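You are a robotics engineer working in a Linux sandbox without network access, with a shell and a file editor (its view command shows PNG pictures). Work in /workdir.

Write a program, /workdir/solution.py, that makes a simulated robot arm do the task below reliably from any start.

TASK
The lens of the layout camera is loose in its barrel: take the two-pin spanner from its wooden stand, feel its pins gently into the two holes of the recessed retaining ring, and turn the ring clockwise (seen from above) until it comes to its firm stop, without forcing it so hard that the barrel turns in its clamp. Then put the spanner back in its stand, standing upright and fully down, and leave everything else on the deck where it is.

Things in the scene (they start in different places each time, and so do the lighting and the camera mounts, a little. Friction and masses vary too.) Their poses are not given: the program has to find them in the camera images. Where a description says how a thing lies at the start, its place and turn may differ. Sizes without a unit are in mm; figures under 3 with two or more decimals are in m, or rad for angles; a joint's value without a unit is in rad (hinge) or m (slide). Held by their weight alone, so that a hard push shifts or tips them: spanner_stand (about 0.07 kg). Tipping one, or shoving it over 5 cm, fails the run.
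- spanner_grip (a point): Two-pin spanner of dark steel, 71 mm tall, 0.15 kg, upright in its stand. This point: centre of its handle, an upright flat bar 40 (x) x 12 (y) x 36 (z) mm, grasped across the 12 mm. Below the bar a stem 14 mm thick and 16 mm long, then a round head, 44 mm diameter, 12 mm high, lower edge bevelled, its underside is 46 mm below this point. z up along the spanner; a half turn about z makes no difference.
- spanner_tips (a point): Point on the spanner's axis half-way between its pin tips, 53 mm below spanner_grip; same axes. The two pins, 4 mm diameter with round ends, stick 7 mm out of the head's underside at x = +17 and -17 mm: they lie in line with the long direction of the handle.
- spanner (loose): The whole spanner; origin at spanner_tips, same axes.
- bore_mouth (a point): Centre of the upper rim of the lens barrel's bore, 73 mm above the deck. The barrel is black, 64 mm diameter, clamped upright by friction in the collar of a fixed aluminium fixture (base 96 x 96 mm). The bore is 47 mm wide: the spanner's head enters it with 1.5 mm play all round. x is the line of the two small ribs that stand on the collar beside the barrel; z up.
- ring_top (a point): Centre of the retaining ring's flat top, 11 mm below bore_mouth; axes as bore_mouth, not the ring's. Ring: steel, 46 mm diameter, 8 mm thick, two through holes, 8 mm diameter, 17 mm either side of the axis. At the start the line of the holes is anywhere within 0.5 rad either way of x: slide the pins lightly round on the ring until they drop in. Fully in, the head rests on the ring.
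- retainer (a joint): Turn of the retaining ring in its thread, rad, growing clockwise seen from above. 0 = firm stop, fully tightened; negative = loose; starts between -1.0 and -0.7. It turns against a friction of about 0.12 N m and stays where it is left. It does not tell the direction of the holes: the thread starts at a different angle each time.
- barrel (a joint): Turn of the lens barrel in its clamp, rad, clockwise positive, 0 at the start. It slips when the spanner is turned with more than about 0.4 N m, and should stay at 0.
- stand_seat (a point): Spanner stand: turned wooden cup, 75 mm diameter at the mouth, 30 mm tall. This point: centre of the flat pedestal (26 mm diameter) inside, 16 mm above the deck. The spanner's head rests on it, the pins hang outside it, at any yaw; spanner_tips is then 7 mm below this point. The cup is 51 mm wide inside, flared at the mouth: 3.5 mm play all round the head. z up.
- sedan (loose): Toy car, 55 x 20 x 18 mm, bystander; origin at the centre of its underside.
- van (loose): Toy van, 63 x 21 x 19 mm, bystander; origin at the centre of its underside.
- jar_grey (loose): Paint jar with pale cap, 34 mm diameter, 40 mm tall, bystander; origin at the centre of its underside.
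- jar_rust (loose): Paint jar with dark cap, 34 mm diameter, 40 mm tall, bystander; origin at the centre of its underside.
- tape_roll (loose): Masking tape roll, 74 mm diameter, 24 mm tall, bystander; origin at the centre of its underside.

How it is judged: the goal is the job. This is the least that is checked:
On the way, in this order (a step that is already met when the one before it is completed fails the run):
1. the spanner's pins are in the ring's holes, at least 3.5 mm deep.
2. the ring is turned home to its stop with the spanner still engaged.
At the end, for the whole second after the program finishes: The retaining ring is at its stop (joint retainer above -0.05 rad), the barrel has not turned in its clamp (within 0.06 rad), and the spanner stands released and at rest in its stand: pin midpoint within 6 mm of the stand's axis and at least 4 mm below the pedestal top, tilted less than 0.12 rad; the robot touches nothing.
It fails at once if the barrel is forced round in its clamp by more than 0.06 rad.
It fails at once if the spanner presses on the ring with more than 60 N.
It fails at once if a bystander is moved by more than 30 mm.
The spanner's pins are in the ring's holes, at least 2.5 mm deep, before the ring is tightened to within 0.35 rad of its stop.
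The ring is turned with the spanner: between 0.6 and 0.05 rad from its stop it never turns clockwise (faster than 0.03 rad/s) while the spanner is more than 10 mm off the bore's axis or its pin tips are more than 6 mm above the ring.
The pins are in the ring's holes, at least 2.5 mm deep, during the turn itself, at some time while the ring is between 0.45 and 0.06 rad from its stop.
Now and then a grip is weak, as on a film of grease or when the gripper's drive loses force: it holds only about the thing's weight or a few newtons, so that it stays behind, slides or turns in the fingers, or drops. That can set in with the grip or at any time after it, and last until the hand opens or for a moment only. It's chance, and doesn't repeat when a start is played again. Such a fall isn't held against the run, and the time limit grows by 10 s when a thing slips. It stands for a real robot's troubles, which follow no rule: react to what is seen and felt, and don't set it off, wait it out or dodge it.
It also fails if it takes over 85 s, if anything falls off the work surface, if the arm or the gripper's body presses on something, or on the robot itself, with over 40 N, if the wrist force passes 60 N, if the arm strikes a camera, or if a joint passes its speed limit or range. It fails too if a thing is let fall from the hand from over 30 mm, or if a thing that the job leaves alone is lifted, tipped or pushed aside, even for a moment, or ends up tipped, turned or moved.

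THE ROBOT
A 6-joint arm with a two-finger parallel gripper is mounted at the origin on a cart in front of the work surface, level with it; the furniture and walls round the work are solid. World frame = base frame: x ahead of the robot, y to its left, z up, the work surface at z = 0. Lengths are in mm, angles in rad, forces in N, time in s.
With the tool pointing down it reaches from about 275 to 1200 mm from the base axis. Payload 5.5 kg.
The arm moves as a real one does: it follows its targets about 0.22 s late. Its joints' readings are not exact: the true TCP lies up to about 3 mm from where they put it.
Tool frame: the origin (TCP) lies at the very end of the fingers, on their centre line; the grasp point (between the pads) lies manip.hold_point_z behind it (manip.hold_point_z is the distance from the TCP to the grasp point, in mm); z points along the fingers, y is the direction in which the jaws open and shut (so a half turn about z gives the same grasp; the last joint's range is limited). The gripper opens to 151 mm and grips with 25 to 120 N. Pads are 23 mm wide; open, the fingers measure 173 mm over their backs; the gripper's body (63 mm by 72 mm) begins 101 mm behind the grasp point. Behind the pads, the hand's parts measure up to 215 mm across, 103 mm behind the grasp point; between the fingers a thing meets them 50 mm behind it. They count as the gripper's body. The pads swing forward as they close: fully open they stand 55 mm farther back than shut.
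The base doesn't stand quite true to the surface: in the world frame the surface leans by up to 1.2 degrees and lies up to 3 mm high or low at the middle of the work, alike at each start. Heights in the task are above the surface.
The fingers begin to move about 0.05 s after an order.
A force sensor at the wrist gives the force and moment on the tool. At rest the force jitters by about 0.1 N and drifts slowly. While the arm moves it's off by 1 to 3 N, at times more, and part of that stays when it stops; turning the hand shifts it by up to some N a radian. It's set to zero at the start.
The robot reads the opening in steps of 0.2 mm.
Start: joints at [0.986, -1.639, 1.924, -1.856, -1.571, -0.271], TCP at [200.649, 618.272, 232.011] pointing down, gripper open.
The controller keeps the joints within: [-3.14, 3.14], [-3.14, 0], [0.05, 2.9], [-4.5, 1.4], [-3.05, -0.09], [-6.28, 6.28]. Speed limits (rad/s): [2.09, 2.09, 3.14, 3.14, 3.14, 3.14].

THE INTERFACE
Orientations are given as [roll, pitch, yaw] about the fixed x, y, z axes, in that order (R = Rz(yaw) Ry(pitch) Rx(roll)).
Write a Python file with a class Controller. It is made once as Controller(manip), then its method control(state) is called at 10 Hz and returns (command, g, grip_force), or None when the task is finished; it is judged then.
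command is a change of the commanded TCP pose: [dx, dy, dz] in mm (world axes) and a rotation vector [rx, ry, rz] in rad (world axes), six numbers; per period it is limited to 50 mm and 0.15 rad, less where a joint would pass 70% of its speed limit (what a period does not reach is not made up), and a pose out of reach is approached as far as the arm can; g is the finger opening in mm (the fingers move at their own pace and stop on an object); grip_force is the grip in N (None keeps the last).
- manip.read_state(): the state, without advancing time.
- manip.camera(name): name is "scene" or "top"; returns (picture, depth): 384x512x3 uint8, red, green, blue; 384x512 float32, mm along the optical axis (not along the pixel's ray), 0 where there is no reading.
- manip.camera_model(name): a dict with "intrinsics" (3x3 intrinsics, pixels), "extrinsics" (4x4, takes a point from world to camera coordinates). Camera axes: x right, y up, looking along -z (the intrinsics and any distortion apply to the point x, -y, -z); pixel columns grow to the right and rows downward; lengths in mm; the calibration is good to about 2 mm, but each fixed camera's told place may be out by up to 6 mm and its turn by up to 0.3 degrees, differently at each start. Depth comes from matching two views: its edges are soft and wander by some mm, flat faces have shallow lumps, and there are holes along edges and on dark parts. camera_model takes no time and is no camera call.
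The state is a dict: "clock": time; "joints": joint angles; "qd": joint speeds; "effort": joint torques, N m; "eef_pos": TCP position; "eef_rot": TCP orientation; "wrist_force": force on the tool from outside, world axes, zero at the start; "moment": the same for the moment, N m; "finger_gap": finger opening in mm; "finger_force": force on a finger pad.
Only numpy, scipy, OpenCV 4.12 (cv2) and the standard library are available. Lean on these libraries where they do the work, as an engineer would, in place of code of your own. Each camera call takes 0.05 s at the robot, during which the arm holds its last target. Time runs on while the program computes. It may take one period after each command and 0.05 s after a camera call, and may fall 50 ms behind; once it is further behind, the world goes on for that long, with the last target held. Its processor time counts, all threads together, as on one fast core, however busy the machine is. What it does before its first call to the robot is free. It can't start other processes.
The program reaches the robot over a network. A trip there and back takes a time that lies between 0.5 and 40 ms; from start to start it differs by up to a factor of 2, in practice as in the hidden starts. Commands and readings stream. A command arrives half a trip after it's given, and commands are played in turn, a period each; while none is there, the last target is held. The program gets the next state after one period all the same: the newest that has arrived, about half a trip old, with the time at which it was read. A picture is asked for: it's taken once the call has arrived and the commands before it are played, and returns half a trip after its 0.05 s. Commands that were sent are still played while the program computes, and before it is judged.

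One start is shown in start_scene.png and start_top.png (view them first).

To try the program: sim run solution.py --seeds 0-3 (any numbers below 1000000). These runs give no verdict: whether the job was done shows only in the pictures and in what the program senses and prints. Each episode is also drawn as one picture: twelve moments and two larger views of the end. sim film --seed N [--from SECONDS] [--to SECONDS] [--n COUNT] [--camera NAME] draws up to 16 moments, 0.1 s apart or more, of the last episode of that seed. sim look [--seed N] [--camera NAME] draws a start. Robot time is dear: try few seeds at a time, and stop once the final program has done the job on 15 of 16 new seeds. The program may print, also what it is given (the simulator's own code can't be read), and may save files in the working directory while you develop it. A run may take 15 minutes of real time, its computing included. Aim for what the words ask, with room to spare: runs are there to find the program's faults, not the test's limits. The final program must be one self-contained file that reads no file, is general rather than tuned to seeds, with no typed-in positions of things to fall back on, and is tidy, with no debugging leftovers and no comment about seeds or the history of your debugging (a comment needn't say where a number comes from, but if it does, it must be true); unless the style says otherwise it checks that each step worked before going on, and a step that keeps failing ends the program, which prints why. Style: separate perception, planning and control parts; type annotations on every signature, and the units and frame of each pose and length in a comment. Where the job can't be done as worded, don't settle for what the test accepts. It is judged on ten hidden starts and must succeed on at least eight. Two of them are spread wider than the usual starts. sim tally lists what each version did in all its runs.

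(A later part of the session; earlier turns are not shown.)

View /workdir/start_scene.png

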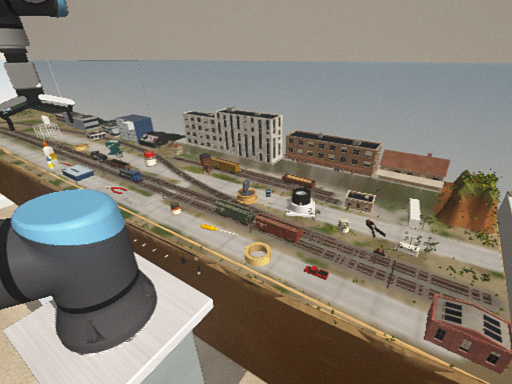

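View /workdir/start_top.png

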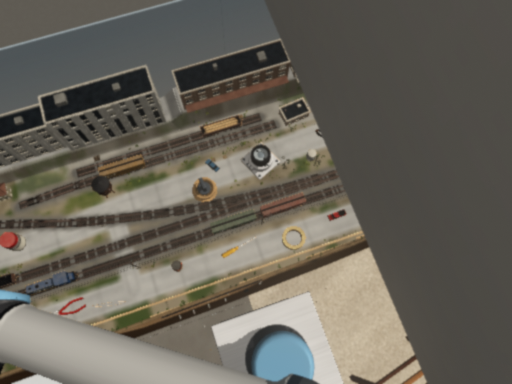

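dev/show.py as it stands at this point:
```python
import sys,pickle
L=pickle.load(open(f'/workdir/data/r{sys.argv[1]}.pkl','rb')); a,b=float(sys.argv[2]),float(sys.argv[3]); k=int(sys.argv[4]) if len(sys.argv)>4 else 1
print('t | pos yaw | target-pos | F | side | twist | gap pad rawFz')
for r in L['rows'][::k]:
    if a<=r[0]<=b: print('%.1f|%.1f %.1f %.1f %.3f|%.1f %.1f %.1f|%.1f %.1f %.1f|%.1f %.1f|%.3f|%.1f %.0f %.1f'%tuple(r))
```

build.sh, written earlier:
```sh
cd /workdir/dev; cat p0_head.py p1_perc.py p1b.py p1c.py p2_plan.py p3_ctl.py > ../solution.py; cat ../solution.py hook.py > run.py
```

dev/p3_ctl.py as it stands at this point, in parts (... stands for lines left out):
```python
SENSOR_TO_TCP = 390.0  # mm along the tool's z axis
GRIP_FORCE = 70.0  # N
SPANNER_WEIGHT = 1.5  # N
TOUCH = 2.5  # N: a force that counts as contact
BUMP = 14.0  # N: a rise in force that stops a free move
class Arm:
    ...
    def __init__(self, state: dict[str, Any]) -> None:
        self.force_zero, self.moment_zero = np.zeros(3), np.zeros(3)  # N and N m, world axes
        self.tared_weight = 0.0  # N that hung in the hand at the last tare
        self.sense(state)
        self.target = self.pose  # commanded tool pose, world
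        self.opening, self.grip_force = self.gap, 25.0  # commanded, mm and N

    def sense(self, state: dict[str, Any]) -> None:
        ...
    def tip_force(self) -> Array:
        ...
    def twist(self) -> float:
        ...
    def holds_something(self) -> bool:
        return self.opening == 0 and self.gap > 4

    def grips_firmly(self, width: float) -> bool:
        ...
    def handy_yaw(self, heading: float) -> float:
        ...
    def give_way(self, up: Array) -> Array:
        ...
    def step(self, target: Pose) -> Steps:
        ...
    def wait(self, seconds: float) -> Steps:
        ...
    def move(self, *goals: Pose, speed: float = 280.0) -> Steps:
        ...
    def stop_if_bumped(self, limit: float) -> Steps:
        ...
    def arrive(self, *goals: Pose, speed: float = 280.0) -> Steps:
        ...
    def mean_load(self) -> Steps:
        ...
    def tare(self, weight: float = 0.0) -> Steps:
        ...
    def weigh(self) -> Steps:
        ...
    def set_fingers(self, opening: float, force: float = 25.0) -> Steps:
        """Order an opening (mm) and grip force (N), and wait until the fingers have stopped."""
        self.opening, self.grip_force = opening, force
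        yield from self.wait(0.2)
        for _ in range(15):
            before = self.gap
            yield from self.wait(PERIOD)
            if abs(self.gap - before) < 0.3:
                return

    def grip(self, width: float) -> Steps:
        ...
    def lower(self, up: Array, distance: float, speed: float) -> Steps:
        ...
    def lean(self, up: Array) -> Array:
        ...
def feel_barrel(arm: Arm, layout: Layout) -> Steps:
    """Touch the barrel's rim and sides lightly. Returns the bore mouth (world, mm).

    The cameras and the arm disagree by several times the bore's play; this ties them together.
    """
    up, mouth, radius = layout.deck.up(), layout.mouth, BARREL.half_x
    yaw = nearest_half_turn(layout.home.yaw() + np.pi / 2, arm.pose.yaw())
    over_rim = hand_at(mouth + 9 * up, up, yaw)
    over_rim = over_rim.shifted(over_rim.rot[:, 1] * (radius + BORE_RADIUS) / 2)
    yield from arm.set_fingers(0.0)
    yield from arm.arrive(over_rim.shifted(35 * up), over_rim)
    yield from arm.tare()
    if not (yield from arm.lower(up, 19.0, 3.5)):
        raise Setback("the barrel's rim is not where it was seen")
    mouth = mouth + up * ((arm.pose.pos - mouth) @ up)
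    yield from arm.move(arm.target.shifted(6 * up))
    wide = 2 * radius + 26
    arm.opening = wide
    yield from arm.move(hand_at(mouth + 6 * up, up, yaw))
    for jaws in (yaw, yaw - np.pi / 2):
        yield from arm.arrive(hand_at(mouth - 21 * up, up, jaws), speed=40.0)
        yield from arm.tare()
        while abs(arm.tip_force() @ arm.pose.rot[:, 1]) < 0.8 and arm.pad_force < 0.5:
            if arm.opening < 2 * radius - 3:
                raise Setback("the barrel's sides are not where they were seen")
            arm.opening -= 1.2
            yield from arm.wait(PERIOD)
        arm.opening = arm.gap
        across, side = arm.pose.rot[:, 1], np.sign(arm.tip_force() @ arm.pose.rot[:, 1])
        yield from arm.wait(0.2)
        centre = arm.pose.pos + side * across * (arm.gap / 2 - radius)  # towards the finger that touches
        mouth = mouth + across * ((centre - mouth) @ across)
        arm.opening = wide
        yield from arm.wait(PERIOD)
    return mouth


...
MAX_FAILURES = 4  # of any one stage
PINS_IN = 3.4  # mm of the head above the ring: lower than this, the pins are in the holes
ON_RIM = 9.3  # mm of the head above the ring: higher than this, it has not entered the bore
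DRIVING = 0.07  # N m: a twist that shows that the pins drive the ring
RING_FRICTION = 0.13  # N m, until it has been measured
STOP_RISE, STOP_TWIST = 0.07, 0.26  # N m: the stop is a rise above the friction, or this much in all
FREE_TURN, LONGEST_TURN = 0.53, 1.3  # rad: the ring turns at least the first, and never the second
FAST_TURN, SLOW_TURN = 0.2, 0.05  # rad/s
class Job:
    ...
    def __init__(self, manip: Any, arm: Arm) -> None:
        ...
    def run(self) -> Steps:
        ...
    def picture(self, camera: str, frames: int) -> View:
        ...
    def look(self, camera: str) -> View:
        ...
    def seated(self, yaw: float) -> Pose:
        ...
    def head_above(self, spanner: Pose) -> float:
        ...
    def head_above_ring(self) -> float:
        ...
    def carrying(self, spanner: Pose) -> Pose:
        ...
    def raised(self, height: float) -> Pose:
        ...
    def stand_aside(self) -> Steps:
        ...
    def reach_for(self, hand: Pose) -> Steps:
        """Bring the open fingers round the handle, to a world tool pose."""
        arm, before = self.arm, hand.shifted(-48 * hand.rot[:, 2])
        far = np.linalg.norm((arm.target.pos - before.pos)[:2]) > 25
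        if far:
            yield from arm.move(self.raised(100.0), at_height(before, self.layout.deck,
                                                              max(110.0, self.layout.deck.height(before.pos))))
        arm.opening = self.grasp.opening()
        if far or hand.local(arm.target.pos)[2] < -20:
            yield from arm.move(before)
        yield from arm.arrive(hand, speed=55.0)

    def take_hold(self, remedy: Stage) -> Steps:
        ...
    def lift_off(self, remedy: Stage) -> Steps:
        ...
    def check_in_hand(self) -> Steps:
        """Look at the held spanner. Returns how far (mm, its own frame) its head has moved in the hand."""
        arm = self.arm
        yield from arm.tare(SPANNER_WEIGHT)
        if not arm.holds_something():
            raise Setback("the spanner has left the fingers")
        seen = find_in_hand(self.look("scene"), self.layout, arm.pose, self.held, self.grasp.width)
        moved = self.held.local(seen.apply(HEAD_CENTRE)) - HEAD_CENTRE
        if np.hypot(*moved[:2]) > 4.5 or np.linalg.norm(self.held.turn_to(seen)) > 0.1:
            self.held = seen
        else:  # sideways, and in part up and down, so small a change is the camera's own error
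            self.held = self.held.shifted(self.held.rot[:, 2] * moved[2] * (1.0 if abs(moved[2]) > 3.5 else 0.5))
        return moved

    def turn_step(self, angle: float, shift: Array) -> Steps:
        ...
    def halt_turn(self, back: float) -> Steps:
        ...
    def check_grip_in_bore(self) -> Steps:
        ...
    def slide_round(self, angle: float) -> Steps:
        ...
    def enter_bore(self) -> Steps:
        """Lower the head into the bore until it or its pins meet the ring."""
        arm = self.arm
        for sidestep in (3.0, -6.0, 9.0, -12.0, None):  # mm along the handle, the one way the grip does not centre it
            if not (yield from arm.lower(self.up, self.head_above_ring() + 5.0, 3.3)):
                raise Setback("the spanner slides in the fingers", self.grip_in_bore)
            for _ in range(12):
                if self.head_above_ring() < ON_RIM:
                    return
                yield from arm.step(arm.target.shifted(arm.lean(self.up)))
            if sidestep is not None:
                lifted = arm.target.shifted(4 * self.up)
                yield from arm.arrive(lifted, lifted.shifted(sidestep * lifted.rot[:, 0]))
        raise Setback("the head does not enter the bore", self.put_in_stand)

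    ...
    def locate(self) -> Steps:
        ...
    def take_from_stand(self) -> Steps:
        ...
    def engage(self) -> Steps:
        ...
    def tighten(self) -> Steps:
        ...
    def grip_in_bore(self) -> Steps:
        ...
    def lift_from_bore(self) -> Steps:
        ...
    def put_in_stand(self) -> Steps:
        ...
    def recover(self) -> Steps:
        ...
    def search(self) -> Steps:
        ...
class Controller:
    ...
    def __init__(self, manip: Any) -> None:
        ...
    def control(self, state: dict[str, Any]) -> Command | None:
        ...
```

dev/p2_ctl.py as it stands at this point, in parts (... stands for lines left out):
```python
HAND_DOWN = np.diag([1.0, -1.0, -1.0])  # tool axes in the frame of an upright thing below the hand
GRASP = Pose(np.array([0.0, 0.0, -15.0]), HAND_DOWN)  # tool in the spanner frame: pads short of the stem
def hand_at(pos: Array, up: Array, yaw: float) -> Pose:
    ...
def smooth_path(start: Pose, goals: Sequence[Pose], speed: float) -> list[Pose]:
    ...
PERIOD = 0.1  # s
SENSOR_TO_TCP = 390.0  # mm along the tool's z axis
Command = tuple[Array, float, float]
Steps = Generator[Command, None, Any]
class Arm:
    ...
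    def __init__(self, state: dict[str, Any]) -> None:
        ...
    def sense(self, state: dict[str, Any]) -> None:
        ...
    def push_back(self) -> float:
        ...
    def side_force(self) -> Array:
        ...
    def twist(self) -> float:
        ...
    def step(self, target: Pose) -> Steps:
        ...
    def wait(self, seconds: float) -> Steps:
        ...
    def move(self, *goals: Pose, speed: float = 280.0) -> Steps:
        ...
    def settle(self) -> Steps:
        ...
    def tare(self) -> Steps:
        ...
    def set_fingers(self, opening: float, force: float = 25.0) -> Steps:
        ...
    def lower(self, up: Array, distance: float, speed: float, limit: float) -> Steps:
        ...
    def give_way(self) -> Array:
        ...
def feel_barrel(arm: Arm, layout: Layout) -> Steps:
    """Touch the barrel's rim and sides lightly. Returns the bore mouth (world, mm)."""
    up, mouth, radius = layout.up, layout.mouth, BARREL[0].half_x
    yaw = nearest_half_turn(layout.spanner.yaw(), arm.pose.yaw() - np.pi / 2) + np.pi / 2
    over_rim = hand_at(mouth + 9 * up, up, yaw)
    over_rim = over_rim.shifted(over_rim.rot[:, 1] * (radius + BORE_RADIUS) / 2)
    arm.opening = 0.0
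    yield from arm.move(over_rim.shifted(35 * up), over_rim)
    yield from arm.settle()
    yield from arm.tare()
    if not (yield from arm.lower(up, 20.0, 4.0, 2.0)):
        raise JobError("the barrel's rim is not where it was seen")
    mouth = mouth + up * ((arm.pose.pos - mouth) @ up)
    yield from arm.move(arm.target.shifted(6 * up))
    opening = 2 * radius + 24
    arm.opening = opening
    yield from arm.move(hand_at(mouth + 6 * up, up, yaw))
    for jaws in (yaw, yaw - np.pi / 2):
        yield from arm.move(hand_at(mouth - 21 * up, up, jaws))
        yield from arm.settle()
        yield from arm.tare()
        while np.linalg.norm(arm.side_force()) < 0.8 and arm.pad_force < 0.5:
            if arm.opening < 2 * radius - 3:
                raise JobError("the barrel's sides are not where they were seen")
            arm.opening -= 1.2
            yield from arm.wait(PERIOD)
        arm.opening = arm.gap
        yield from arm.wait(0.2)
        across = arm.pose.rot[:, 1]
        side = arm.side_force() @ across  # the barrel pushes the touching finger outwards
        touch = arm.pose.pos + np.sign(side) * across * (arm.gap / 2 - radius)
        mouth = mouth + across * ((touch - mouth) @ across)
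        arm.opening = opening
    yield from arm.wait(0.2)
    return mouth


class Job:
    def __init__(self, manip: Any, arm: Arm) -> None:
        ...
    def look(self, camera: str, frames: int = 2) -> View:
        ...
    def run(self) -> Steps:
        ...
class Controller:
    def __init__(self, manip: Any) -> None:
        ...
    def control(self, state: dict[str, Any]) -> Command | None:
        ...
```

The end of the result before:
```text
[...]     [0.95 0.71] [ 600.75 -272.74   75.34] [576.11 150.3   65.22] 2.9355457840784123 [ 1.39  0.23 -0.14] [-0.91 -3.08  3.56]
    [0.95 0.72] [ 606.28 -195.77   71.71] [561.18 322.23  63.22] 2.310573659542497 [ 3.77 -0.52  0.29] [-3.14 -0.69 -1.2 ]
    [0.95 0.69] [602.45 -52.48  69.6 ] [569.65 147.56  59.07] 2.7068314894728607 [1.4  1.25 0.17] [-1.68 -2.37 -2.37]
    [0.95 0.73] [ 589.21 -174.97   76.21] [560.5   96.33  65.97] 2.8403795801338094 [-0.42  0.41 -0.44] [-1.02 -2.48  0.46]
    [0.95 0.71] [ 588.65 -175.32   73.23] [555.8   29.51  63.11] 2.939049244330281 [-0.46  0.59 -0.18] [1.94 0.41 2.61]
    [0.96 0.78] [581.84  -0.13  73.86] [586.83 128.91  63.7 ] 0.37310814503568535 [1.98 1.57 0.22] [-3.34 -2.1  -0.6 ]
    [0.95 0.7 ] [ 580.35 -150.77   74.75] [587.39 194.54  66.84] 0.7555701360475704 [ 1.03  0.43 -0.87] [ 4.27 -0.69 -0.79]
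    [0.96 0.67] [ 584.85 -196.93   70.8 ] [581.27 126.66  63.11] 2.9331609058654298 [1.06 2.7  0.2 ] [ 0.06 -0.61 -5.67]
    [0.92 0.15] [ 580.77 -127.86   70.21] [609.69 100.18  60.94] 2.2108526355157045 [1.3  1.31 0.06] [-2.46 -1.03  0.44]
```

```bash
cd /workdir/dev; python3 - <<'E'
s=open('p3_ctl.py').read()
s=s.replace("        return self.opening == 0 and self.gap > 4","        return self.gripping and self.gap > 4")
s=s.replace("# commanded, mm and N\n","# commanded, mm and N\n        self.gripping = False\n")
s=s.replace("        self.opening, self.grip_force = opening, force\n","        self.opening, self.grip_force, self.gripping = opening, force, opening == 0\n")
s=s.replace("    yield from arm.set_fingers(0.0)\n","    arm.opening = 0.0\n")
s=s.replace("""        arm.opening = self.grasp.opening()
""","""        arm.opening, arm.gripping = self.grasp.opening(), False
""")
open('p3_ctl.py','w').write(s)
E
sh build.sh; cd ..; sim run dev/run.py --seeds 1-2;  sim run dev/run.py --seeds 6-7
```

```text
seed 1: ran (53.38 s, 0.32 s of it while the program computed)
  peaks (forces smoothed over 0.04 s; joint_speed as a share of its limit): {'wrist_N': 14.25, 'joint_speed': 0.55}
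  printed:
    log 135177
    16.2 locate [ 600.99 -103.76   73.51] {'top': array([ 5.75, -7.4 ,  3.04]), 'scene': array([0.04, 1.2 , 0.88])} [605.75 106.84  64.69] 0.471
    21.8 weight 1.64
    21.8 take_from_stand [605.75 106.84  64.69]
    24.5 check_in_hand [ 1.69 -0.   -3.01] [  0.    0.  -12.5]
    32.0 enter_bore 0.197
    42.0 tighten 0.868 peak 0.258
    43.0 weight 1.59
    45.5 check_in_hand [-0.01  0.    0.35] [  0.     0.   -12.67]
    51.8 stands_in [-0.71  4.05 -1.32] 0.094
    51.8 put_in_stand
    The ring is at its stop and the spanner is back in its stand.
seed 2: ran (58.16 s, 0.42 s of it while the program computed)
  peaks (forces smoothed over 0.04 s; joint_speed as a share of its limit): {'wrist_N': 15.59, 'joint_speed': 0.45}
  printed:
    log 121164
    17.7 locate [ 590.42 -259.66   72.21] {'top': array([-3.36, -0.47, -2.94]), 'scene': array([ 3.34, -3.39,  2.02])} [625.25 224.56  66.65] 2.461
    23.8 weight 1.949
    23.8 take_from_stand [625.25 224.56  66.65]
    27.1 check_in_hand [ 0.14 -0.   -2.54] [  0.     0.   -12.73]
    34.1 enter_bore 1.803
    45.9 tighten 0.956 peak 0.284
    46.9 weight 1.71
    50.2 check_in_hand [ 1.41 -0.   -0.21] [  0.     0.   -12.62]
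    56.6 stands_in [ 4.77  1.77 -1.29] 0.029
    56.6 put_in_stand
    The ring is at its stop and the spanner is back in its stand.
seed 1 drawn, picture: /workdir/pics/film_22_1.png
seed 2 drawn, picture: /workdir/pics/film_22_2.png
2 run
seed 6: ran (55.15 s, 0.45 s of it while the program computed)
  peaks (forces smoothed over 0.04 s; joint_speed as a share of its limit): {'wrist_N': 12.55, 'joint_speed': 0.45}
  printed:
    log 77365
    18.4 locate [ 588.28 -175.93   72.82] {'top': array([ 0.25,  1.29, -3.5 ]), 'scene': array([-2.  , -3.5 , -2.94])} [559.59  95.42  62.54] 2.84
    24.1 weight 1.848
    24.1 take_from_stand [559.59  95.42  62.54]
    26.9 check_in_hand [ 0.09 -0.   -0.65] [  0.     0.   -13.67]
    34.6 enter_bore -0.078
    43.9 tighten 0.838 peak 0.316
    44.9 weight 1.651
    47.5 check_in_hand [0.88 0.   0.82] [  0.     0.   -14.09]
    53.5 stands_in [-2.44  5.23 -2.71] 0.105
    53.5 put_in_stand
    The ring is at its stop and the spanner is back in its stand.
seed 7: ran (54.73 s, 0.33 s of it while the program computed)
  peaks (forces smoothed over 0.04 s; joint_speed as a share of its limit): {'wrist_N': 11.44, 'joint_speed': 0.44}
  printed:
    log 149700
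    17.1 locate [ 590.88 -175.15   72.85] {'top': array([ 0.35, -0.43, -2.69]), 'scene': array([4.12, 0.56, 2.25])} [557.95  29.69  62.77] 2.933
    22.6 weight 1.678
    22.6 take_from_stand [557.95  29.69  62.77]
    25.2 check_in_hand [ 0.21 -0.   -1.53] [  0.     0.   -13.23]
    32.8 enter_bore 0.088
    41.0 tighten 0.781 peak 0.276
    42.0 weight 1.81
    44.5 check_in_hand [-0.  -0.  -1.1] [  7.85   0.   -11.35]
    53.2 stands_in [ 5.29  1.38 -1.32] 0.09
    53.2 put_in_stand
    The ring is at its stop and the spanner is back in its stand.
seed 6 drawn, picture: /workdir/pics/film_24_6.png
seed 7 drawn, picture: /workdir/pics/film_24_7.png
2 run
```

```bash
cd /workdir/dev; python3 show.py 77365 42.8 44; python3 show.py 77365 29 35 3; python3 show.py 77365 21.8 23.5;  python3 - <<'E'
s=open('p3_ctl.py').read()
s=s.replace("if np.hypot(*moved[:2]) > 4.5 or np.linalg.norm(self.held.turn_to(seen)) > 0.1:","if np.hypot(*moved[:2]) > 4.5:")
s=s.replace("self.head_above_ring() + 5.0, 3.3)","self.head_above_ring() + 5.0, 3.8)")
open('p3_ctl.py','w').write(s)
E
cat > topple.py <<'E'

_eng=Job.engage; _done=[0]
def _topple(s):
    if _done[0]: return (yield from _eng(s))
    _done[0]=1; arm=s.arm; L=s.layout; rng=np.random.default_rng(_N[0]+SALT)
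    top=View.__new__(View); top.__dict__.update(L.first_top.__dict__); top.pose=top.pose.shifted(L.offsets['top'])
    ob=find_obstacles(top,L.deck,L.home)
    for k in range(500):
        p=L.deck.point(L.home.pos+(L.mouth-L.home.pos)*rng.uniform(-.2,1.1)+[rng.uniform(-50,50),0,0],20)
        if ob.query(p)[0]>62: break
    yaw=arm.handy_yaw(rng.uniform(0,np.pi)); S=upright(p,s.up,yaw)
    for k in range(50):
        a=rng.uniform(0,6.28); tilt=rng.choice([0.75,0.75,0.75,0.1]); Q=S.turned(tilt*np.array([np.cos(a),np.sin(a),0]))
        Q=Q.shifted(p-Q.apply(-30*Z_AXIS)); Q=Q.shifted(s.up*(10-L.deck.height(Q.apply(SPANNER_CORNERS)).min()))
        if clearance(Q@GRASP,40,ob)>10 and (tilt<.2 or abs(Q.rot[:,1]@s.up)<.25): break
    yield from arm.arrive(s.carrying(arm.target@s.held),s.carrying(S),Q@GRASP,speed=400.)
    yield from arm.set_fingers(50.)
    note('toppled',Q.pos,Q.rot[:,2])
    yield from arm.move(arm.target.shifted(-50*arm.target.rot[:,2]))
    raise Setback('test drop')
Job.engage=_topple
_fl=find_loose
def find_loose(*a):
    r=_fl(*a); note('loose',r.pos,r.rot[:,2],r.rot[:,0]); return r
E
cat >> build.sh <<'E'
(cat run.py; echo "SALT=${1:-0}"; cat topple.py) > run_topple.py
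E
sh build.sh; cd ..; sim run dev/run_topple.py --seeds 9-10
```

```text
t | pos yaw | target-pos | F | side | twist | gap pad rawFz
42.8|588.3 -175.4 94.9 -1.234|0.1 -0.1 0.1|-0.1 0.0 0.1|0.0 0.5|0.134|9.0 70 -1.3
42.9|588.3 -175.4 94.9 -1.239|0.1 -0.1 0.2|-0.3 0.0 0.2|0.0 0.5|0.140|9.0 70 -1.3
43.0|588.4 -175.4 94.8 -1.244|0.1 -0.1 0.2|-0.3 0.1 0.4|-0.0 0.5|0.147|9.0 70 -1.1
43.1|588.4 -175.4 94.9 -1.249|0.1 -0.1 0.1|-0.3 -0.0 0.4|0.0 0.5|0.131|9.0 70 -1.0
43.2|588.4 -175.4 94.8 -1.254|0.1 -0.1 0.2|-0.3 0.2 0.2|0.0 0.5|0.134|9.0 70 -1.3
43.3|588.4 -175.4 94.9 -1.259|0.1 -0.1 0.1|-0.1 0.0 0.2|0.1 0.5|0.190|9.0 70 -1.3
43.4|588.4 -175.4 94.9 -1.264|0.1 -0.1 0.1|0.2 0.1 0.1|0.1 0.5|0.251|9.0 70 -1.3
43.5|588.4 -175.4 94.9 -1.269|0.1 -0.1 0.1|-0.1 -0.0 0.1|0.1 0.5|0.316|9.0 70 -1.3
43.6|588.4 -175.4 94.9 -1.269|0.1 -0.1 0.1|-0.1 0.1 0.1|0.1 0.5|0.294|9.0 70 -1.3
43.7|588.4 -175.4 94.9 -1.255|0.1 -0.1 0.1|0.1 0.3 0.0|0.3 0.4|0.080|9.0 70 -1.4
43.8|588.3 -175.4 94.9 -1.224|0.1 -0.1 0.1|-0.1 -0.1 -0.4|0.0 -0.0|0.015|9.0 70 -1.8
43.9|588.3 -175.4 94.9 -1.193|0.1 -0.1 3.3|-0.3 -0.4 -0.1|-0.0 -0.0|0.016|9.0 70 -1.5
44.0|588.3 -175.4 94.9 -1.176|-0.0 -0.1 7.0|-0.3 -0.5 -0.2|0.0 -0.0|0.009|9.0 70 -1.6
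t | pos yaw | target-pos | F | side | twist | gap pad rawFz
29.2|587.3 -176.0 111.4 -0.302|0.2 -0.1 -1.0|-0.1 -0.2 -0.2|-0.0 -0.0|0.007|9.0 70 -1.6
29.5|587.4 -176.0 110.4 -0.302|0.1 -0.1 -1.0|-0.2 -0.2 0.1|0.0 -0.0|0.007|9.0 70 -1.4
29.8|587.4 -176.0 109.4 -0.302|0.2 -0.1 -1.0|0.0 -0.4 -0.1|0.0 -0.0|-0.002|9.0 70 -1.5
30.1|587.4 -176.0 108.4 -0.302|0.2 -0.1 -1.0|-0.1 -0.1 -0.2|0.0 -0.0|0.006|9.0 70 -1.7
30.4|587.4 -176.0 107.4 -0.302|0.2 -0.1 -1.0|-0.1 -0.3 0.1|-0.0 -0.0|0.004|9.0 70 -1.4
30.7|587.5 -176.0 106.4 -0.302|0.1 -0.1 -1.0|-0.1 0.0 -0.2|-0.0 0.0|0.010|9.0 70 -1.6
31.0|587.5 -176.0 105.4 -0.302|0.2 -0.1 -1.0|-0.0 -0.1 -0.0|0.0 -0.0|0.005|9.0 70 -1.5
31.3|587.5 -176.0 104.5 -0.302|0.2 -0.1 -1.0|-0.1 -0.0 -0.1|0.0 -0.0|-0.006|9.0 70 -1.5
31.6|587.5 -176.0 103.5 -0.302|0.2 -0.1 -1.0|-0.3 -0.2 -0.2|-0.0 0.0|-0.000|9.0 70 -1.6
31.9|587.5 -176.0 102.5 -0.302|0.2 -0.1 -1.0|-0.3 -0.1 -0.2|-0.0 -0.0|-0.015|9.0 70 -1.6
32.2|587.6 -176.0 101.5 -0.302|0.1 -0.0 -1.1|0.3 -0.1 0.2|0.6 -0.0|0.017|9.0 70 -1.2
32.5|587.7 -176.0 100.6 -0.302|0.1 -0.0 -1.1|0.8 -0.2 0.3|1.0 -0.0|0.007|9.0 70 -1.2
32.8|587.8 -176.0 99.6 -0.302|0.1 -0.0 -1.1|0.9 -0.0 0.1|0.9 -0.1|0.003|9.0 70 -1.4
33.1|587.8 -176.0 98.6 -0.302|0.1 -0.1 -1.1|0.7 -0.2 0.1|0.8 -0.1|0.011|9.0 70 -1.3
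33.4|587.9 -176.0 97.6 -0.302|0.1 -0.1 -1.1|0.4 -0.2 0.2|0.6 -0.2|-0.005|9.0 70 -1.2
33.7|587.9 -176.0 96.6 -0.302|0.1 -0.0 -1.1|0.3 -0.3 0.2|0.5 -0.2|0.014|9.0 70 -1.3
34.0|588.0 -176.0 95.6 -0.302|0.1 -0.1 -1.1|0.3 -0.2 0.5|0.4 -0.2|0.016|9.0 70 -1.0
34.3|588.0 -176.0 94.6 -0.302|0.1 -0.1 -1.1|0.5 -0.2 -0.0|0.5 -0.1|0.011|9.0 70 -1.5
34.6|588.4 -176.2 94.1 -0.302|-0.3 0.2 0.9|-1.1 0.3 8.2|-1.1 0.6|0.004|9.0 71 6.7
34.9|588.0 -176.0 94.4 -0.306|0.1 -0.1 0.6|0.3 -0.1 -0.3|0.4 -0.1|0.011|9.0 70 -1.7
t | pos yaw | target-pos | F | side | twist | gap pad rawFz
21.9|559.8 95.5 48.9 -0.948|0.0 -0.0 -0.4|-0.0 0.0 0.2|-0.0 0.0|-0.004|34.0 0 0.2
21.9|559.9 95.5 48.7 -0.948|0.0 -0.0 -0.2|0.0 0.1 0.1|-0.0 0.0|0.004|34.0 0 0.1
22.1|559.9 95.5 48.6 -0.948|0.0 -0.0 -0.1|-0.0 -0.0 0.1|-0.0 -0.0|-0.009|34.0 0 0.1
22.1|559.9 95.5 48.6 -0.948|0.0 -0.0 -0.0|-0.1 -0.2 0.2|-0.0 -0.0|-0.001|34.0 0 0.2
22.2|559.9 95.5 48.5 -0.948|0.0 -0.0 -0.0|-0.0 0.1 -0.0|-0.0 -0.0|0.002|34.0 0 0.1
22.4|559.9 95.5 48.5 -0.948|0.0 -0.0 0.0|-0.0 0.1 0.0|0.0 0.0|-0.010|33.4 0 0.2
22.4|559.9 95.5 48.5 -0.948|0.0 -0.0 -0.0|-0.1 0.0 -0.1|-0.0 0.0|-0.000|29.4 0 0.1
22.6|559.9 95.5 48.5 -0.948|0.0 -0.0 0.0|0.0 0.1 -0.2|0.0 0.0|0.002|25.3 0 -0.1
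22.6|559.9 95.5 48.5 -0.948|0.0 -0.0 -0.0|0.8 1.5 0.3|0.5 0.9|0.004|21.5 0 0.4
22.8|559.9 95.5 48.5 -0.948|0.0 -0.0 -0.0|-0.0 0.0 -0.2|-0.0 0.0|-0.014|17.5 0 -0.0
22.9|559.9 95.5 48.6 -0.948|-0.0 -0.0 -0.0|0.6 0.9 0.2|0.5 0.7|-0.013|13.4 0 0.4
22.9|559.9 95.5 48.6 -0.948|-0.0 -0.0 -0.0|-1.7 1.4 9.3|-1.0 0.9|-0.010|11.5 12 9.5
23.1|560.5 95.4 49.1 -0.948|-0.6 0.1 -0.5|-0.2 0.3 6.7|-0.2 0.2|-0.012|9.0 71 6.8
23.1|560.5 95.4 49.1 -0.948|-0.7 0.1 2.6|-0.3 0.3 6.6|-0.2 0.3|-0.004|9.0 71 6.7
23.2|560.5 95.4 49.1 -0.948|-0.7 0.0 6.3|-0.1 0.3 6.3|-0.1 0.3|0.007|9.0 71 6.4
23.4|560.0 95.5 49.3 -0.948|-0.2 -0.0 6.2|-0.3 0.2 -2.1|0.0 0.1|-0.003|9.0 70 -1.9
23.4|559.6 95.5 50.9 -0.948|0.1 -0.1 4.6|-0.1 0.1 -1.9|0.1 0.1|0.003|9.0 70 -1.7
seed 9: stopped at 95.01 s: out of time (95.01 s, 1.57 s of it while the program computed)
  peaks (forces smoothed over 0.04 s; joint_speed as a share of its limit): {'wrist_N': 14.85, 'joint_speed': 0.58}
  printed:
    log 89649
    17.6 locate [ 579.69 -152.58   72.85] {'top': array([-5.31, -1.36, -0.3 ]), 'scene': array([ 3.69, -2.49, -2.65])} [586.85 192.79  64.86] 0.756
    23.4 weight 1.823
    23.4 take_from_stand [586.85 192.79  64.86]
    26.3 toppled [571.65  92.02  59.44] [-0.08 -0.08  0.99]
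    26.9 !! test drop
    Setback: test drop.
    30.1 loose [564.49  80.98  49.89] [-0.22 -0.27  0.94] [-0.82  0.57 -0.03]
    30.1 stands_in [-54.85  86.84 -11.34] 0.337
    39.3 weight 2.112
    39.3 search [1.   0.   0.02] 12 [ -0.     0.   -12.23] [-0.  0. -1.]
    42.1 check_in_hand [-0.62 -0.    1.58] [  0.     0.   -13.02]
    51.2 stands_in [ 1.75 -2.18  0.2 ] 0.062
    51.2 put_in_stand
    55.5 weight 0.316
    55.9 !! the grip does not carry the spanner
    Setback: the grip does not carry the spanner.
    58.8 weight 1.796
    58.8 take_from_stand [587.99 192.99  63.89]
    61.8 check_in_hand [-4.98 -0.   -1.92] [ -4.98   0.   -12.08]
    66.4 enter_bore 7.79
    68.2 slide_round False 7.25
    71.1 slide_round True 2.889
    86.2 tighten 1.026 peak 0.313
    87.2 weight 1.573
    90.0 check_in_hand [3.57 0.   3.29] [ -4.98   0.   -13.72]
seed 10: stopped at 85.00 s: out of time (85.0 s, 1.5 s of it while the program computed)
  peaks (forces smoothed over 0.04 s; joint_speed as a share of its limit): {'wrist_N': 12.63, 'joint_speed': 0.5}
  printed:
    log 132367
    16.9 locate [ 584.7  -198.64   72.66] {'top': array([-0.6 , -2.22,  7.35]), 'scene': array([-0.08, -2.33, -3.88])} [581.11 125.04  64.96] 2.933
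    22.8 weight 1.528
    22.8 take_from_stand [581.11 125.04  64.96]
    25.9 toppled [554.92 -29.79  58.58] [-0.1   0.05  0.99]
    26.5 !! test drop
    Setback: test drop.
    29.9 loose [560.85 -15.99  51.04] [0.01 0.3  0.95] [-0.99 -0.09  0.04]
    29.9 stands_in [-23.31 153.46 -10.06] 0.317
    39.2 weight 1.73
    39.2 search [1.   0.   0.02] 12 [ -0.     0.   -12.23] [-0.  0. -1.]
    42.1 check_in_hand [-2.22  0.   -2.86] [  0.    0.  -10.8]
    51.0 stands_in [-6.14 -2.93 -3.35] 0.144
    51.0 put_in_stand
    55.3 weight 1.59
    55.3 take_from_stand [581.2  125.28  65.16]
    58.2 check_in_hand [ 3.39 -0.   -2.77] [  0.     0.   -12.61]
    64.7 enter_bore 1.091
    75.1 tighten 0.903 peak 0.271
    76.1 weight 1.756
    78.8 check_in_hand [ 5.25 -0.   -1.85] [  5.25   0.   -10.77]
seed 9 drawn, picture: /workdir/pics/film_26_9.png
seed 10 drawn, picture: /workdir/pics/film_26_10.png
2 run
```

```bash
cd /workdir/dev; cat > t6.py <<'E'
import pickle,glob,numpy as np
for f in sorted(glob.glob('../data/r*.pkl')):
    r=np.array(pickle.load(open(f,'rb'))['rows'])
    for i in range(1,len(r)):
        if r[i,15]>50 and r[i-1,15]<=50:
            print(f[9:-4],'%.0f'%r[i,0],' '.join('%.0f:%.1f'%(x[14],x[11]*np.sin(x[4])-x[12]*np.cos(x[4])) for x in r[i-6:i+3]))
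E
python3 t6.py; python3 show.py 89649 62 72 3; python3 show.py 89649 54 56;  python3 show.py 89649 30 51 6; python3 show.py 89649 71 86 6
```

View /workdir/pics/film_26_9.png

```text
110099 22 32:0.0 28:0.0 25:0.0 21:-0.0 17:-0.0 12:0.0 10:1.6 9:0.2 9:0.1
113773 19 32:-0.0 28:-0.0 25:0.0 21:-0.0 17:-0.0 12:-1.5 10:0.7 9:-0.0 9:-0.1
121164 23 27:-0.0 23:-0.0 19:-0.0 15:-0.0 12:0.1 10:-0.5 9:-0.1 9:-0.1 9:-0.1
123920 20 32:-0.0 28:-0.0 25:-0.0 21:-0.0 17:-0.1 12:0.4 10:-2.0 9:-0.1 9:-0.1
130638 19 32:0.0 28:-0.0 25:0.1 21:-0.0 17:-1.5 12:-1.4 10:-0.2 9:-0.0 9:0.0
132367 22 29:-0.1 25:0.0 22:0.0 17:-0.0 13:-1.1 12:1.4 9:0.1 9:0.1 9:0.1
132367 38 29:-0.0 25:-0.1 22:-0.7 17:-0.8 13:-0.6 12:1.9 9:1.1 9:1.1 9:1.2
132367 54 29:0.0 25:-0.0 22:0.0 17:0.0 13:-0.9 12:0.2 9:-0.0 9:-0.0 9:-0.0
135177 21 29:-0.0 25:-0.0 22:0.0 17:-0.0 13:-0.7 12:0.8 9:0.2 9:0.2 9:0.1
149700 22 27:-0.0 23:0.0 19:-0.0 15:-0.0 12:0.0 10:-2.1 9:-0.3 9:-0.3 9:-0.0
77365 23 29:-0.0 25:-0.0 22:-0.9 17:-0.0 13:-0.8 12:0.3 9:0.0 9:-0.0 9:-0.1
89649 22 27:0.0 23:-0.1 19:-0.0 15:-0.9 12:-0.0 10:3.6 9:0.4 9:0.4 9:-0.2
89649 38 27:-0.1 23:-0.1 19:-0.1 15:-0.1 12:0.1 10:2.2 9:-0.6 9:-0.6 9:-0.8
89649 54 27:-0.0 23:0.0 19:0.0 15:0.0 12:0.0 10:2.6 9:0.2 9:0.2 12:-0.4
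89649 58 27:0.0 23:-0.0 19:-0.0 15:0.0 12:0.0 10:2.0 9:-0.0 9:-0.0 9:-0.4
t | pos yaw | target-pos | F | side | twist | gap pad rawFz
62.2|578.2 -153.0 148.6 0.756|2.9 2.4 -22.0|0.1 -0.2 0.6|-0.0 -0.0|0.006|9.0 70 -1.5
62.5|580.6 -151.1 130.1 0.756|1.8 1.5 -13.7|0.8 -0.4 0.1|0.1 0.0|0.006|9.0 70 -2.0
62.8|582.0 -149.6 117.5 0.756|0.4 0.0 -1.5|0.1 0.0 -0.1|0.0 -0.0|0.009|9.0 70 -2.1
63.1|582.3 -149.4 115.9 0.756|0.2 -0.1 -1.1|-0.1 -0.1 -0.0|-0.0 -0.0|0.009|9.0 70 -2.1
63.4|582.3 -149.4 114.8 0.756|0.2 -0.1 -1.1|0.0 -0.0 -0.0|-0.0 0.0|0.001|9.0 70 -2.1
63.7|582.3 -149.4 113.7 0.756|0.2 -0.1 -1.1|-0.1 -0.0 0.4|0.0 -0.0|0.008|9.0 70 -1.6
64.0|582.4 -149.4 112.5 0.756|0.2 -0.1 -1.1|-0.1 -0.2 0.0|0.0 0.0|0.017|9.0 70 -2.0
64.3|582.4 -149.4 111.4 0.756|0.2 -0.1 -1.1|-0.3 -0.1 0.1|-0.0 -0.0|0.017|9.0 70 -2.0
64.6|582.4 -149.4 110.2 0.756|0.2 -0.1 -1.1|0.2 -0.1 0.2|-0.0 -0.0|0.009|9.0 70 -1.9
64.9|582.4 -149.4 109.1 0.756|0.2 -0.1 -1.1|0.1 -0.0 0.5|-0.0 0.0|0.011|9.0 70 -1.6
65.2|582.4 -149.4 108.0 0.756|0.2 -0.1 -1.1|0.1 -0.2 0.1|-0.0 -0.0|0.010|9.0 70 -1.9
65.5|582.5 -149.4 106.8 0.756|0.2 -0.1 -1.1|0.1 -0.0 0.1|-0.0 0.0|0.017|9.0 70 -2.0
65.8|582.5 -149.4 105.7 0.756|0.2 -0.1 -1.1|0.0 -0.0 0.0|0.0 0.0|0.005|9.0 70 -2.0
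66.1|582.5 -149.4 104.6 0.756|0.2 -0.0 -1.2|-0.5 -0.5 0.9|-0.5 -0.6|0.011|9.0 70 -1.2
66.4|582.6 -149.7 103.6 0.756|-0.1 0.2 0.3|-2.5 -2.3 4.0|-2.5 -2.4|0.014|9.0 71 2.0
66.7|582.4 -149.7 103.8 0.774|-0.3 0.2 0.1|-0.8 -1.8 1.2|-1.0 -2.2|-0.011|9.0 70 -0.9
67.0|582.1 -149.7 103.9 0.828|-0.1 0.0 -0.4|-0.6 -1.4 1.1|-0.4 -1.5|-0.007|9.0 70 -1.0
67.3|582.0 -149.7 103.6 0.862|-0.2 0.1 -0.2|-0.6 -1.6 1.7|-0.5 -1.8|-0.002|9.0 70 -0.4
67.6|581.8 -149.7 103.4 0.913|-0.2 0.1 -0.1|-0.7 -1.7 1.8|-0.6 -1.9|-0.001|9.0 70 -0.3
67.9|581.5 -149.7 103.3 0.972|-0.1 0.1 -0.3|-0.4 -1.3 1.1|-0.4 -1.6|-0.004|9.0 70 -0.9
68.2|581.3 -149.8 103.1 1.021|-0.0 -0.0 -0.1|-0.4 -1.6 1.3|-0.4 -1.6|0.002|9.0 70 -0.8
68.5|581.2 -149.9 102.9 1.033|0.2 -0.2 -0.0|-0.6 -1.2 1.7|-1.0 -1.2|0.008|9.0 70 -0.3
68.8|581.2 -150.1 102.8 0.983|0.2 -0.2 -0.2|-0.9 -1.4 0.8|-1.1 -1.1|0.031|9.0 70 -1.3
69.1|581.3 -150.3 102.6 0.935|0.2 -0.2 -0.2|-0.9 -0.8 1.4|-1.2 -1.0|0.014|9.0 70 -0.7
69.4|581.2 -150.4 102.2 0.896|0.2 -0.2 -0.3|-1.3 -1.4 0.0|-1.1 -1.4|0.017|9.0 70 -2.0
69.7|581.2 -150.6 101.8 0.871|0.1 -0.1 -0.6|-0.8 -1.2 0.2|-0.8 -1.3|0.003|9.0 70 -1.9
70.0|581.2 -150.7 101.1 0.863|0.1 -0.1 -0.6|-0.6 -1.0 0.3|-0.5 -1.1|0.007|9.0 70 -1.8
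70.3|581.2 -150.8 100.5 0.857|0.1 -0.1 -0.6|-0.3 -1.0 0.1|-0.4 -0.9|-0.005|9.0 70 -2.0
70.6|581.2 -150.9 99.8 0.851|0.2 -0.1 -0.6|-0.1 -0.7 0.2|-0.3 -0.7|0.014|9.0 70 -1.9
70.9|581.2 -150.9 99.2 0.845|0.2 -0.1 -0.6|-0.2 -0.4 0.3|-0.3 -0.7|0.014|9.0 70 -1.8
71.2|581.2 -151.0 98.5 0.839|0.2 -0.0 -0.4|-0.4 -0.6 0.2|-0.2 -0.5|0.014|9.0 70 -1.8
71.5|581.2 -151.0 97.9 0.840|0.2 -0.1 -0.8|-0.4 -0.4 0.3|-0.2 -0.5|0.002|9.0 70 -1.8
71.8|581.2 -151.0 97.1 0.841|0.2 -0.0 -0.9|-0.3 -0.5 0.2|-0.2 -0.5|0.003|9.0 70 -1.9
t | pos yaw | target-pos | F | side | twist | gap pad rawFz
54.0|588.3 193.1 49.9 -0.524|0.0 -0.0 0.0|0.1 -0.0 0.1|0.0 -0.0|0.000|15.4 0 -0.3
54.1|588.3 193.1 49.9 -0.524|0.0 0.0 0.0|0.0 -0.1 0.2|-0.0 -0.0|0.001|12.5 0 -0.2
54.2|588.4 193.1 50.1 -0.524|-0.2 -0.0 -0.2|-4.3 -0.2 16.8|-4.6 -0.3|-0.002|10.2 44 16.4
54.4|588.9 193.1 50.4 -0.524|-0.6 -0.0 -0.5|-0.5 0.1 6.7|-0.4 0.0|0.013|9.0 71 6.3
54.5|588.9 193.1 50.4 -0.524|-0.6 -0.1 2.6|-0.4 0.1 6.8|-0.4 0.1|0.000|9.0 71 6.5
54.5|588.4 193.1 50.0 -0.524|-0.2 -0.1 6.8|0.4 0.2 0.3|0.4 0.2|0.001|11.7 5 -0.1
54.6|588.2 193.1 50.7 -0.524|-0.0 -0.1 6.2|0.2 0.5 -0.5|0.2 0.3|0.012|11.9 4 -0.9
54.8|588.1 193.1 52.7 -0.524|-0.0 -0.0 4.1|0.1 0.3 -0.4|0.1 0.2|0.011|11.9 3 -0.8
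54.9|588.2 193.1 54.8 -0.524|-0.1 -0.0 2.0|-0.1 0.2 0.1|0.0 0.1|0.013|11.9 3 -0.3
55.0|588.2 193.1 56.0 -0.524|-0.0 -0.0 0.9|0.2 0.0 -0.2|0.0 0.1|-0.001|11.9 3 -0.5
55.0|588.2 193.1 56.5 -0.524|-0.0 -0.0 0.4|0.0 0.1 -0.2|0.1 0.1|0.004|11.9 3 -0.5
55.1|588.1 193.1 56.7 -0.524|0.0 -0.0 0.2|0.1 0.1 -0.3|0.1 0.2|-0.010|11.9 4 -0.7
55.2|588.1 193.1 56.8 -0.524|0.0 -0.0 0.1|0.1 0.2 -0.3|0.2 0.2|0.005|11.9 4 -0.7
55.4|588.1 193.1 56.8 -0.524|0.0 -0.0 0.1|0.1 0.1 -0.3|0.1 0.2|0.016|11.9 4 -0.7
55.5|588.1 193.1 56.8 -0.524|0.0 -0.0 0.1|0.1 0.2 -0.3|0.1 0.2|0.009|11.9 4 -0.7
55.5|588.2 193.1 57.0 -0.524|-0.1 -0.0 -0.1|-0.2 -0.1 -0.1|-0.1 -0.0|0.011|13.2 0 -0.5
55.6|588.1 193.1 56.9 -0.524|0.0 -0.0 0.0|-0.1 -0.0 0.1|-0.0 -0.0|-0.002|29.0 0 -0.2
55.8|588.1 193.0 56.9 -0.524|0.0 0.0 0.0|-0.0 -0.1 0.2|-0.0 -0.0|0.003|34.0 0 -0.2
55.9|588.1 193.1 56.9 -0.524|0.1 0.0 -3.1|-0.0 -0.0 0.1|-0.0 0.0|0.004|34.0 0 -0.3
56.0|588.1 193.1 56.9 -0.524|0.1 0.1 -6.9|0.0 0.1 0.5|-0.0 0.0|-0.007|34.0 0 0.1
t | pos yaw | target-pos | F | side | twist | gap pad rawFz
30.1|201.2 617.6 231.9 -1.883|0.0 0.0 0.0|0.0 0.5 0.2|0.1 0.1|-0.008|49.9 0 -0.0
32.1|210.6 603.3 228.7 -1.849|33.1 -51.2 -11.2|-0.0 1.9 -0.2|-0.1 0.3|-0.001|49.9 0 -0.4
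32.7|286.6 488.7 203.9 -1.582|62.0 -98.1 -22.1|0.4 1.3 -0.4|-0.6 -0.0|0.014|49.9 0 -0.6
33.3|402.1 311.7 164.2 -1.168|63.8 -101.8 -22.3|0.2 -0.0 1.1|-1.4 -1.1|0.002|49.9 0 0.9
33.9|507.0 149.1 127.9 -0.788|38.6 -62.1 -13.2|1.8 -1.6 0.9|-1.6 -2.0|0.003|49.9 0 0.6
34.5|553.7 74.8 110.9 -0.620|2.6 -3.4 -21.4|0.2 -0.2 0.1|-1.4 -2.1|0.006|34.4 0 -0.1
35.1|556.5 72.8 82.2 -0.613|4.7 4.3 -18.5|-0.3 -0.2 0.3|-1.6 -2.1|0.011|34.0 0 0.1
35.7|564.8 82.7 46.4 -0.613|2.4 1.6 -8.0|0.4 0.4 -0.3|-1.4 -1.9|0.001|34.0 0 -0.5
36.3|566.7 84.9 38.6 -0.613|0.5 -0.7 -0.1|0.2 -0.1 0.1|-1.5 -2.0|0.002|34.0 0 -0.2
36.9|566.8 84.8 38.5 -0.613|0.5 -0.6 -0.1|0.2 0.1 0.0|-1.5 -1.9|-0.003|34.0 0 -0.2
37.5|567.2 84.3 38.4 -0.611|0.0 -0.0 0.0|0.0 0.1 -0.0|-0.0 -0.0|-0.007|31.5 0 -0.1
38.1|567.3 84.2 38.5 -0.611|-0.1 0.0 -0.1|-2.8 -1.0 7.9|-2.5 -0.9|0.001|10.2 43 7.8
38.7|567.0 84.2 43.2 -0.611|0.1 -0.0 2.2|0.1 -0.1 -2.0|0.1 0.0|-0.020|9.0 70 -2.1
39.3|566.9 84.2 45.2 -0.611|0.1 -0.1 4.3|0.1 0.0 -2.1|0.1 0.1|-0.008|9.0 70 -2.2
39.9|566.4 83.7 88.9 -0.611|-1.3 -0.3 56.1|-0.0 -0.0 -2.5|0.1 0.1|-0.013|9.0 70 -2.5
40.5|564.1 83.7 151.1 -0.609|5.7 24.6 3.0|-0.2 -0.6 -1.3|0.9 0.8|-0.002|9.0 70 -1.4
41.1|579.1 154.9 154.3 -0.552|6.9 37.2 0.3|0.2 1.3 -1.9|1.7 2.4|0.001|9.0 70 -2.0
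41.7|585.8 191.7 154.4 -0.524|0.2 0.4 0.2|0.1 -0.2 -2.0|1.7 2.2|-0.008|9.0 70 -2.1
42.5|586.0 192.1 153.4 -0.524|0.6 0.2 -27.1|0.1 -0.1 0.5|-0.1 -0.0|-0.007|9.0 70 -1.4
43.1|587.1 192.5 94.6 -0.524|0.5 0.2 -17.8|-0.3 -0.5 -1.2|0.0 -0.0|-0.003|9.0 70 -3.2
43.7|587.4 192.7 76.8 -0.524|0.2 0.0 -1.0|-0.2 -0.0 -0.2|-0.0 -0.0|-0.007|9.0 70 -2.2
44.3|587.5 192.7 74.4 -0.524|0.2 0.0 -1.5|0.1 -0.1 -0.2|-0.0 -0.1|-0.003|9.0 70 -2.2
44.9|587.5 192.7 71.4 -0.524|0.2 0.0 -1.5|0.2 0.1 0.2|-0.0 -0.0|-0.017|9.0 70 -1.8
45.5|587.6 192.8 68.4 -0.524|0.2 0.0 -1.5|0.0 0.0 0.1|0.0 -0.0|0.017|9.0 70 -1.9
46.1|587.6 192.8 65.4 -0.524|0.2 0.0 -1.5|0.0 -0.1 0.1|-0.0 -0.0|0.002|9.0 70 -1.9
46.7|587.7 192.8 62.4 -0.524|0.2 0.0 -1.5|-0.2 -0.0 -0.1|0.0 -0.0|-0.005|9.0 70 -2.0
47.3|587.8 192.8 59.4 -0.524|0.2 0.0 -1.5|0.1 0.0 0.0|-0.0 -0.0|-0.004|9.0 70 -2.0
47.9|587.8 192.9 56.4 -0.524|0.2 0.0 -1.5|-0.1 -0.0 0.1|-0.0 -0.0|-0.005|9.0 70 -1.9
48.5|587.9 192.9 53.4 -0.524|0.2 0.0 -1.5|0.0 0.1 0.1|0.0 -0.0|0.005|9.0 70 -1.8
49.1|588.2 192.9 50.7 -0.524|-0.1 0.0 -0.0|-1.8 -0.1 8.1|-1.8 -0.2|-0.019|9.0 71 6.1
49.7|588.1 192.9 50.7 -0.524|0.0 -0.0 0.0|-0.2 0.1 1.9|-0.0 -0.1|-0.005|34.0 0 -0.1
50.3|587.7 192.7 73.6 -0.524|-0.6 -0.2 27.1|-0.4 0.6 1.1|-0.0 -0.0|-0.011|34.0 0 -0.8
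50.9|586.9 192.3 119.7 -0.524|-0.4 -0.1 13.2|-0.4 0.1 2.1|-0.0 -0.1|-0.010|34.0 0 0.2
t | pos yaw | target-pos | F | side | twist | gap pad rawFz
71.2|581.2 -151.0 98.5 0.839|0.2 -0.0 -0.4|-0.4 -0.6 0.2|-0.2 -0.5|0.014|9.0 70 -1.8
71.8|581.2 -151.0 97.1 0.841|0.2 -0.0 -0.9|-0.3 -0.5 0.2|-0.2 -0.5|0.003|9.0 70 -1.9
72.4|581.2 -151.0 95.3 0.841|0.2 -0.0 -0.9|-0.3 -0.3 0.2|-0.2 -0.5|0.026|9.0 70 -1.9
73.0|581.3 -151.0 95.1 0.835|0.2 -0.2 0.5|-0.1 -0.4 -0.1|-0.2 -0.4|0.013|9.0 70 -2.1
73.6|581.4 -151.2 95.5 0.729|0.3 -0.3 0.2|-0.1 -0.1 -0.2|-0.0 0.0|-0.009|9.0 70 -2.3
74.2|581.5 -151.4 95.4 0.609|0.3 -0.3 0.2|-0.4 0.2 0.4|-0.4 0.6|0.131|9.0 70 -1.6
74.8|581.6 -151.6 95.4 0.489|0.2 -0.3 0.2|-0.7 0.9 0.3|-0.3 0.9|0.121|9.0 70 -1.8
75.4|581.7 -151.9 95.4 0.369|0.2 -0.3 0.2|-0.2 0.9 0.7|-0.1 0.9|0.128|9.0 70 -1.4
76.0|581.7 -152.0 95.4 0.249|0.2 -0.3 0.2|-0.1 0.8 0.3|-0.1 0.9|0.126|9.0 70 -1.8
76.6|581.8 -152.3 95.4 0.129|0.2 -0.3 0.2|0.1 0.9 0.1|-0.0 0.9|0.127|9.0 70 -2.0
77.2|581.8 -152.4 95.4 0.035|0.2 -0.2 0.2|-0.2 0.5 -0.0|0.0 0.7|0.140|9.0 70 -2.1
77.8|581.8 -152.4 95.4 0.003|0.2 -0.2 0.2|-0.2 0.5 -0.0|0.0 0.4|0.137|9.0 70 -2.1
78.4|581.8 -152.5 95.4 -0.027|0.2 -0.2 0.2|-0.3 0.7 0.0|0.0 0.5|0.132|9.0 70 -2.0
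79.0|581.8 -152.5 95.4 -0.057|0.2 -0.2 0.2|-0.3 0.3 0.1|-0.1 0.5|0.136|9.0 70 -2.0
79.6|581.8 -152.6 95.4 -0.087|0.2 -0.2 0.2|-0.3 0.3 0.2|-0.0 0.5|0.137|9.0 70 -1.9
80.2|581.8 -152.7 95.4 -0.117|0.2 -0.2 0.2|-0.3 0.5 0.1|-0.0 0.5|0.123|9.0 70 -1.9
80.8|581.8 -152.7 95.5 -0.147|0.2 -0.2 0.2|-0.4 0.4 0.1|-0.0 0.5|0.142|9.0 70 -2.0
81.4|581.8 -152.8 95.4 -0.177|0.2 -0.2 0.2|-0.3 0.7 0.2|-0.0 0.5|0.141|9.0 70 -1.9
82.0|581.8 -152.8 95.4 -0.207|0.2 -0.2 0.2|-0.4 0.4 0.1|-0.1 0.5|0.133|9.0 70 -2.0
82.6|581.8 -152.9 95.4 -0.237|0.2 -0.2 0.2|-0.5 0.6 0.2|-0.0 0.5|0.149|9.0 70 -1.9
83.2|581.8 -152.9 95.4 -0.267|0.2 -0.2 0.2|-0.5 0.5 0.1|-0.0 0.5|0.131|9.0 70 -1.9
83.8|581.8 -153.0 95.4 -0.297|0.2 -0.2 0.2|-0.3 0.3 0.1|-0.1 0.5|0.129|9.0 70 -2.0
84.4|581.8 -153.0 95.4 -0.327|0.2 -0.2 0.2|-0.2 0.5 0.2|-0.0 0.5|0.135|9.0 70 -1.9
85.0|581.7 -153.1 95.4 -0.357|0.2 -0.2 0.2|-0.5 0.5 0.1|-0.1 0.5|0.135|9.0 70 -2.0
85.6|581.7 -153.1 95.4 -0.387|0.1 -0.2 0.2|-0.3 0.5 0.1|-0.1 0.5|0.195|9.0 70 -2.0
```

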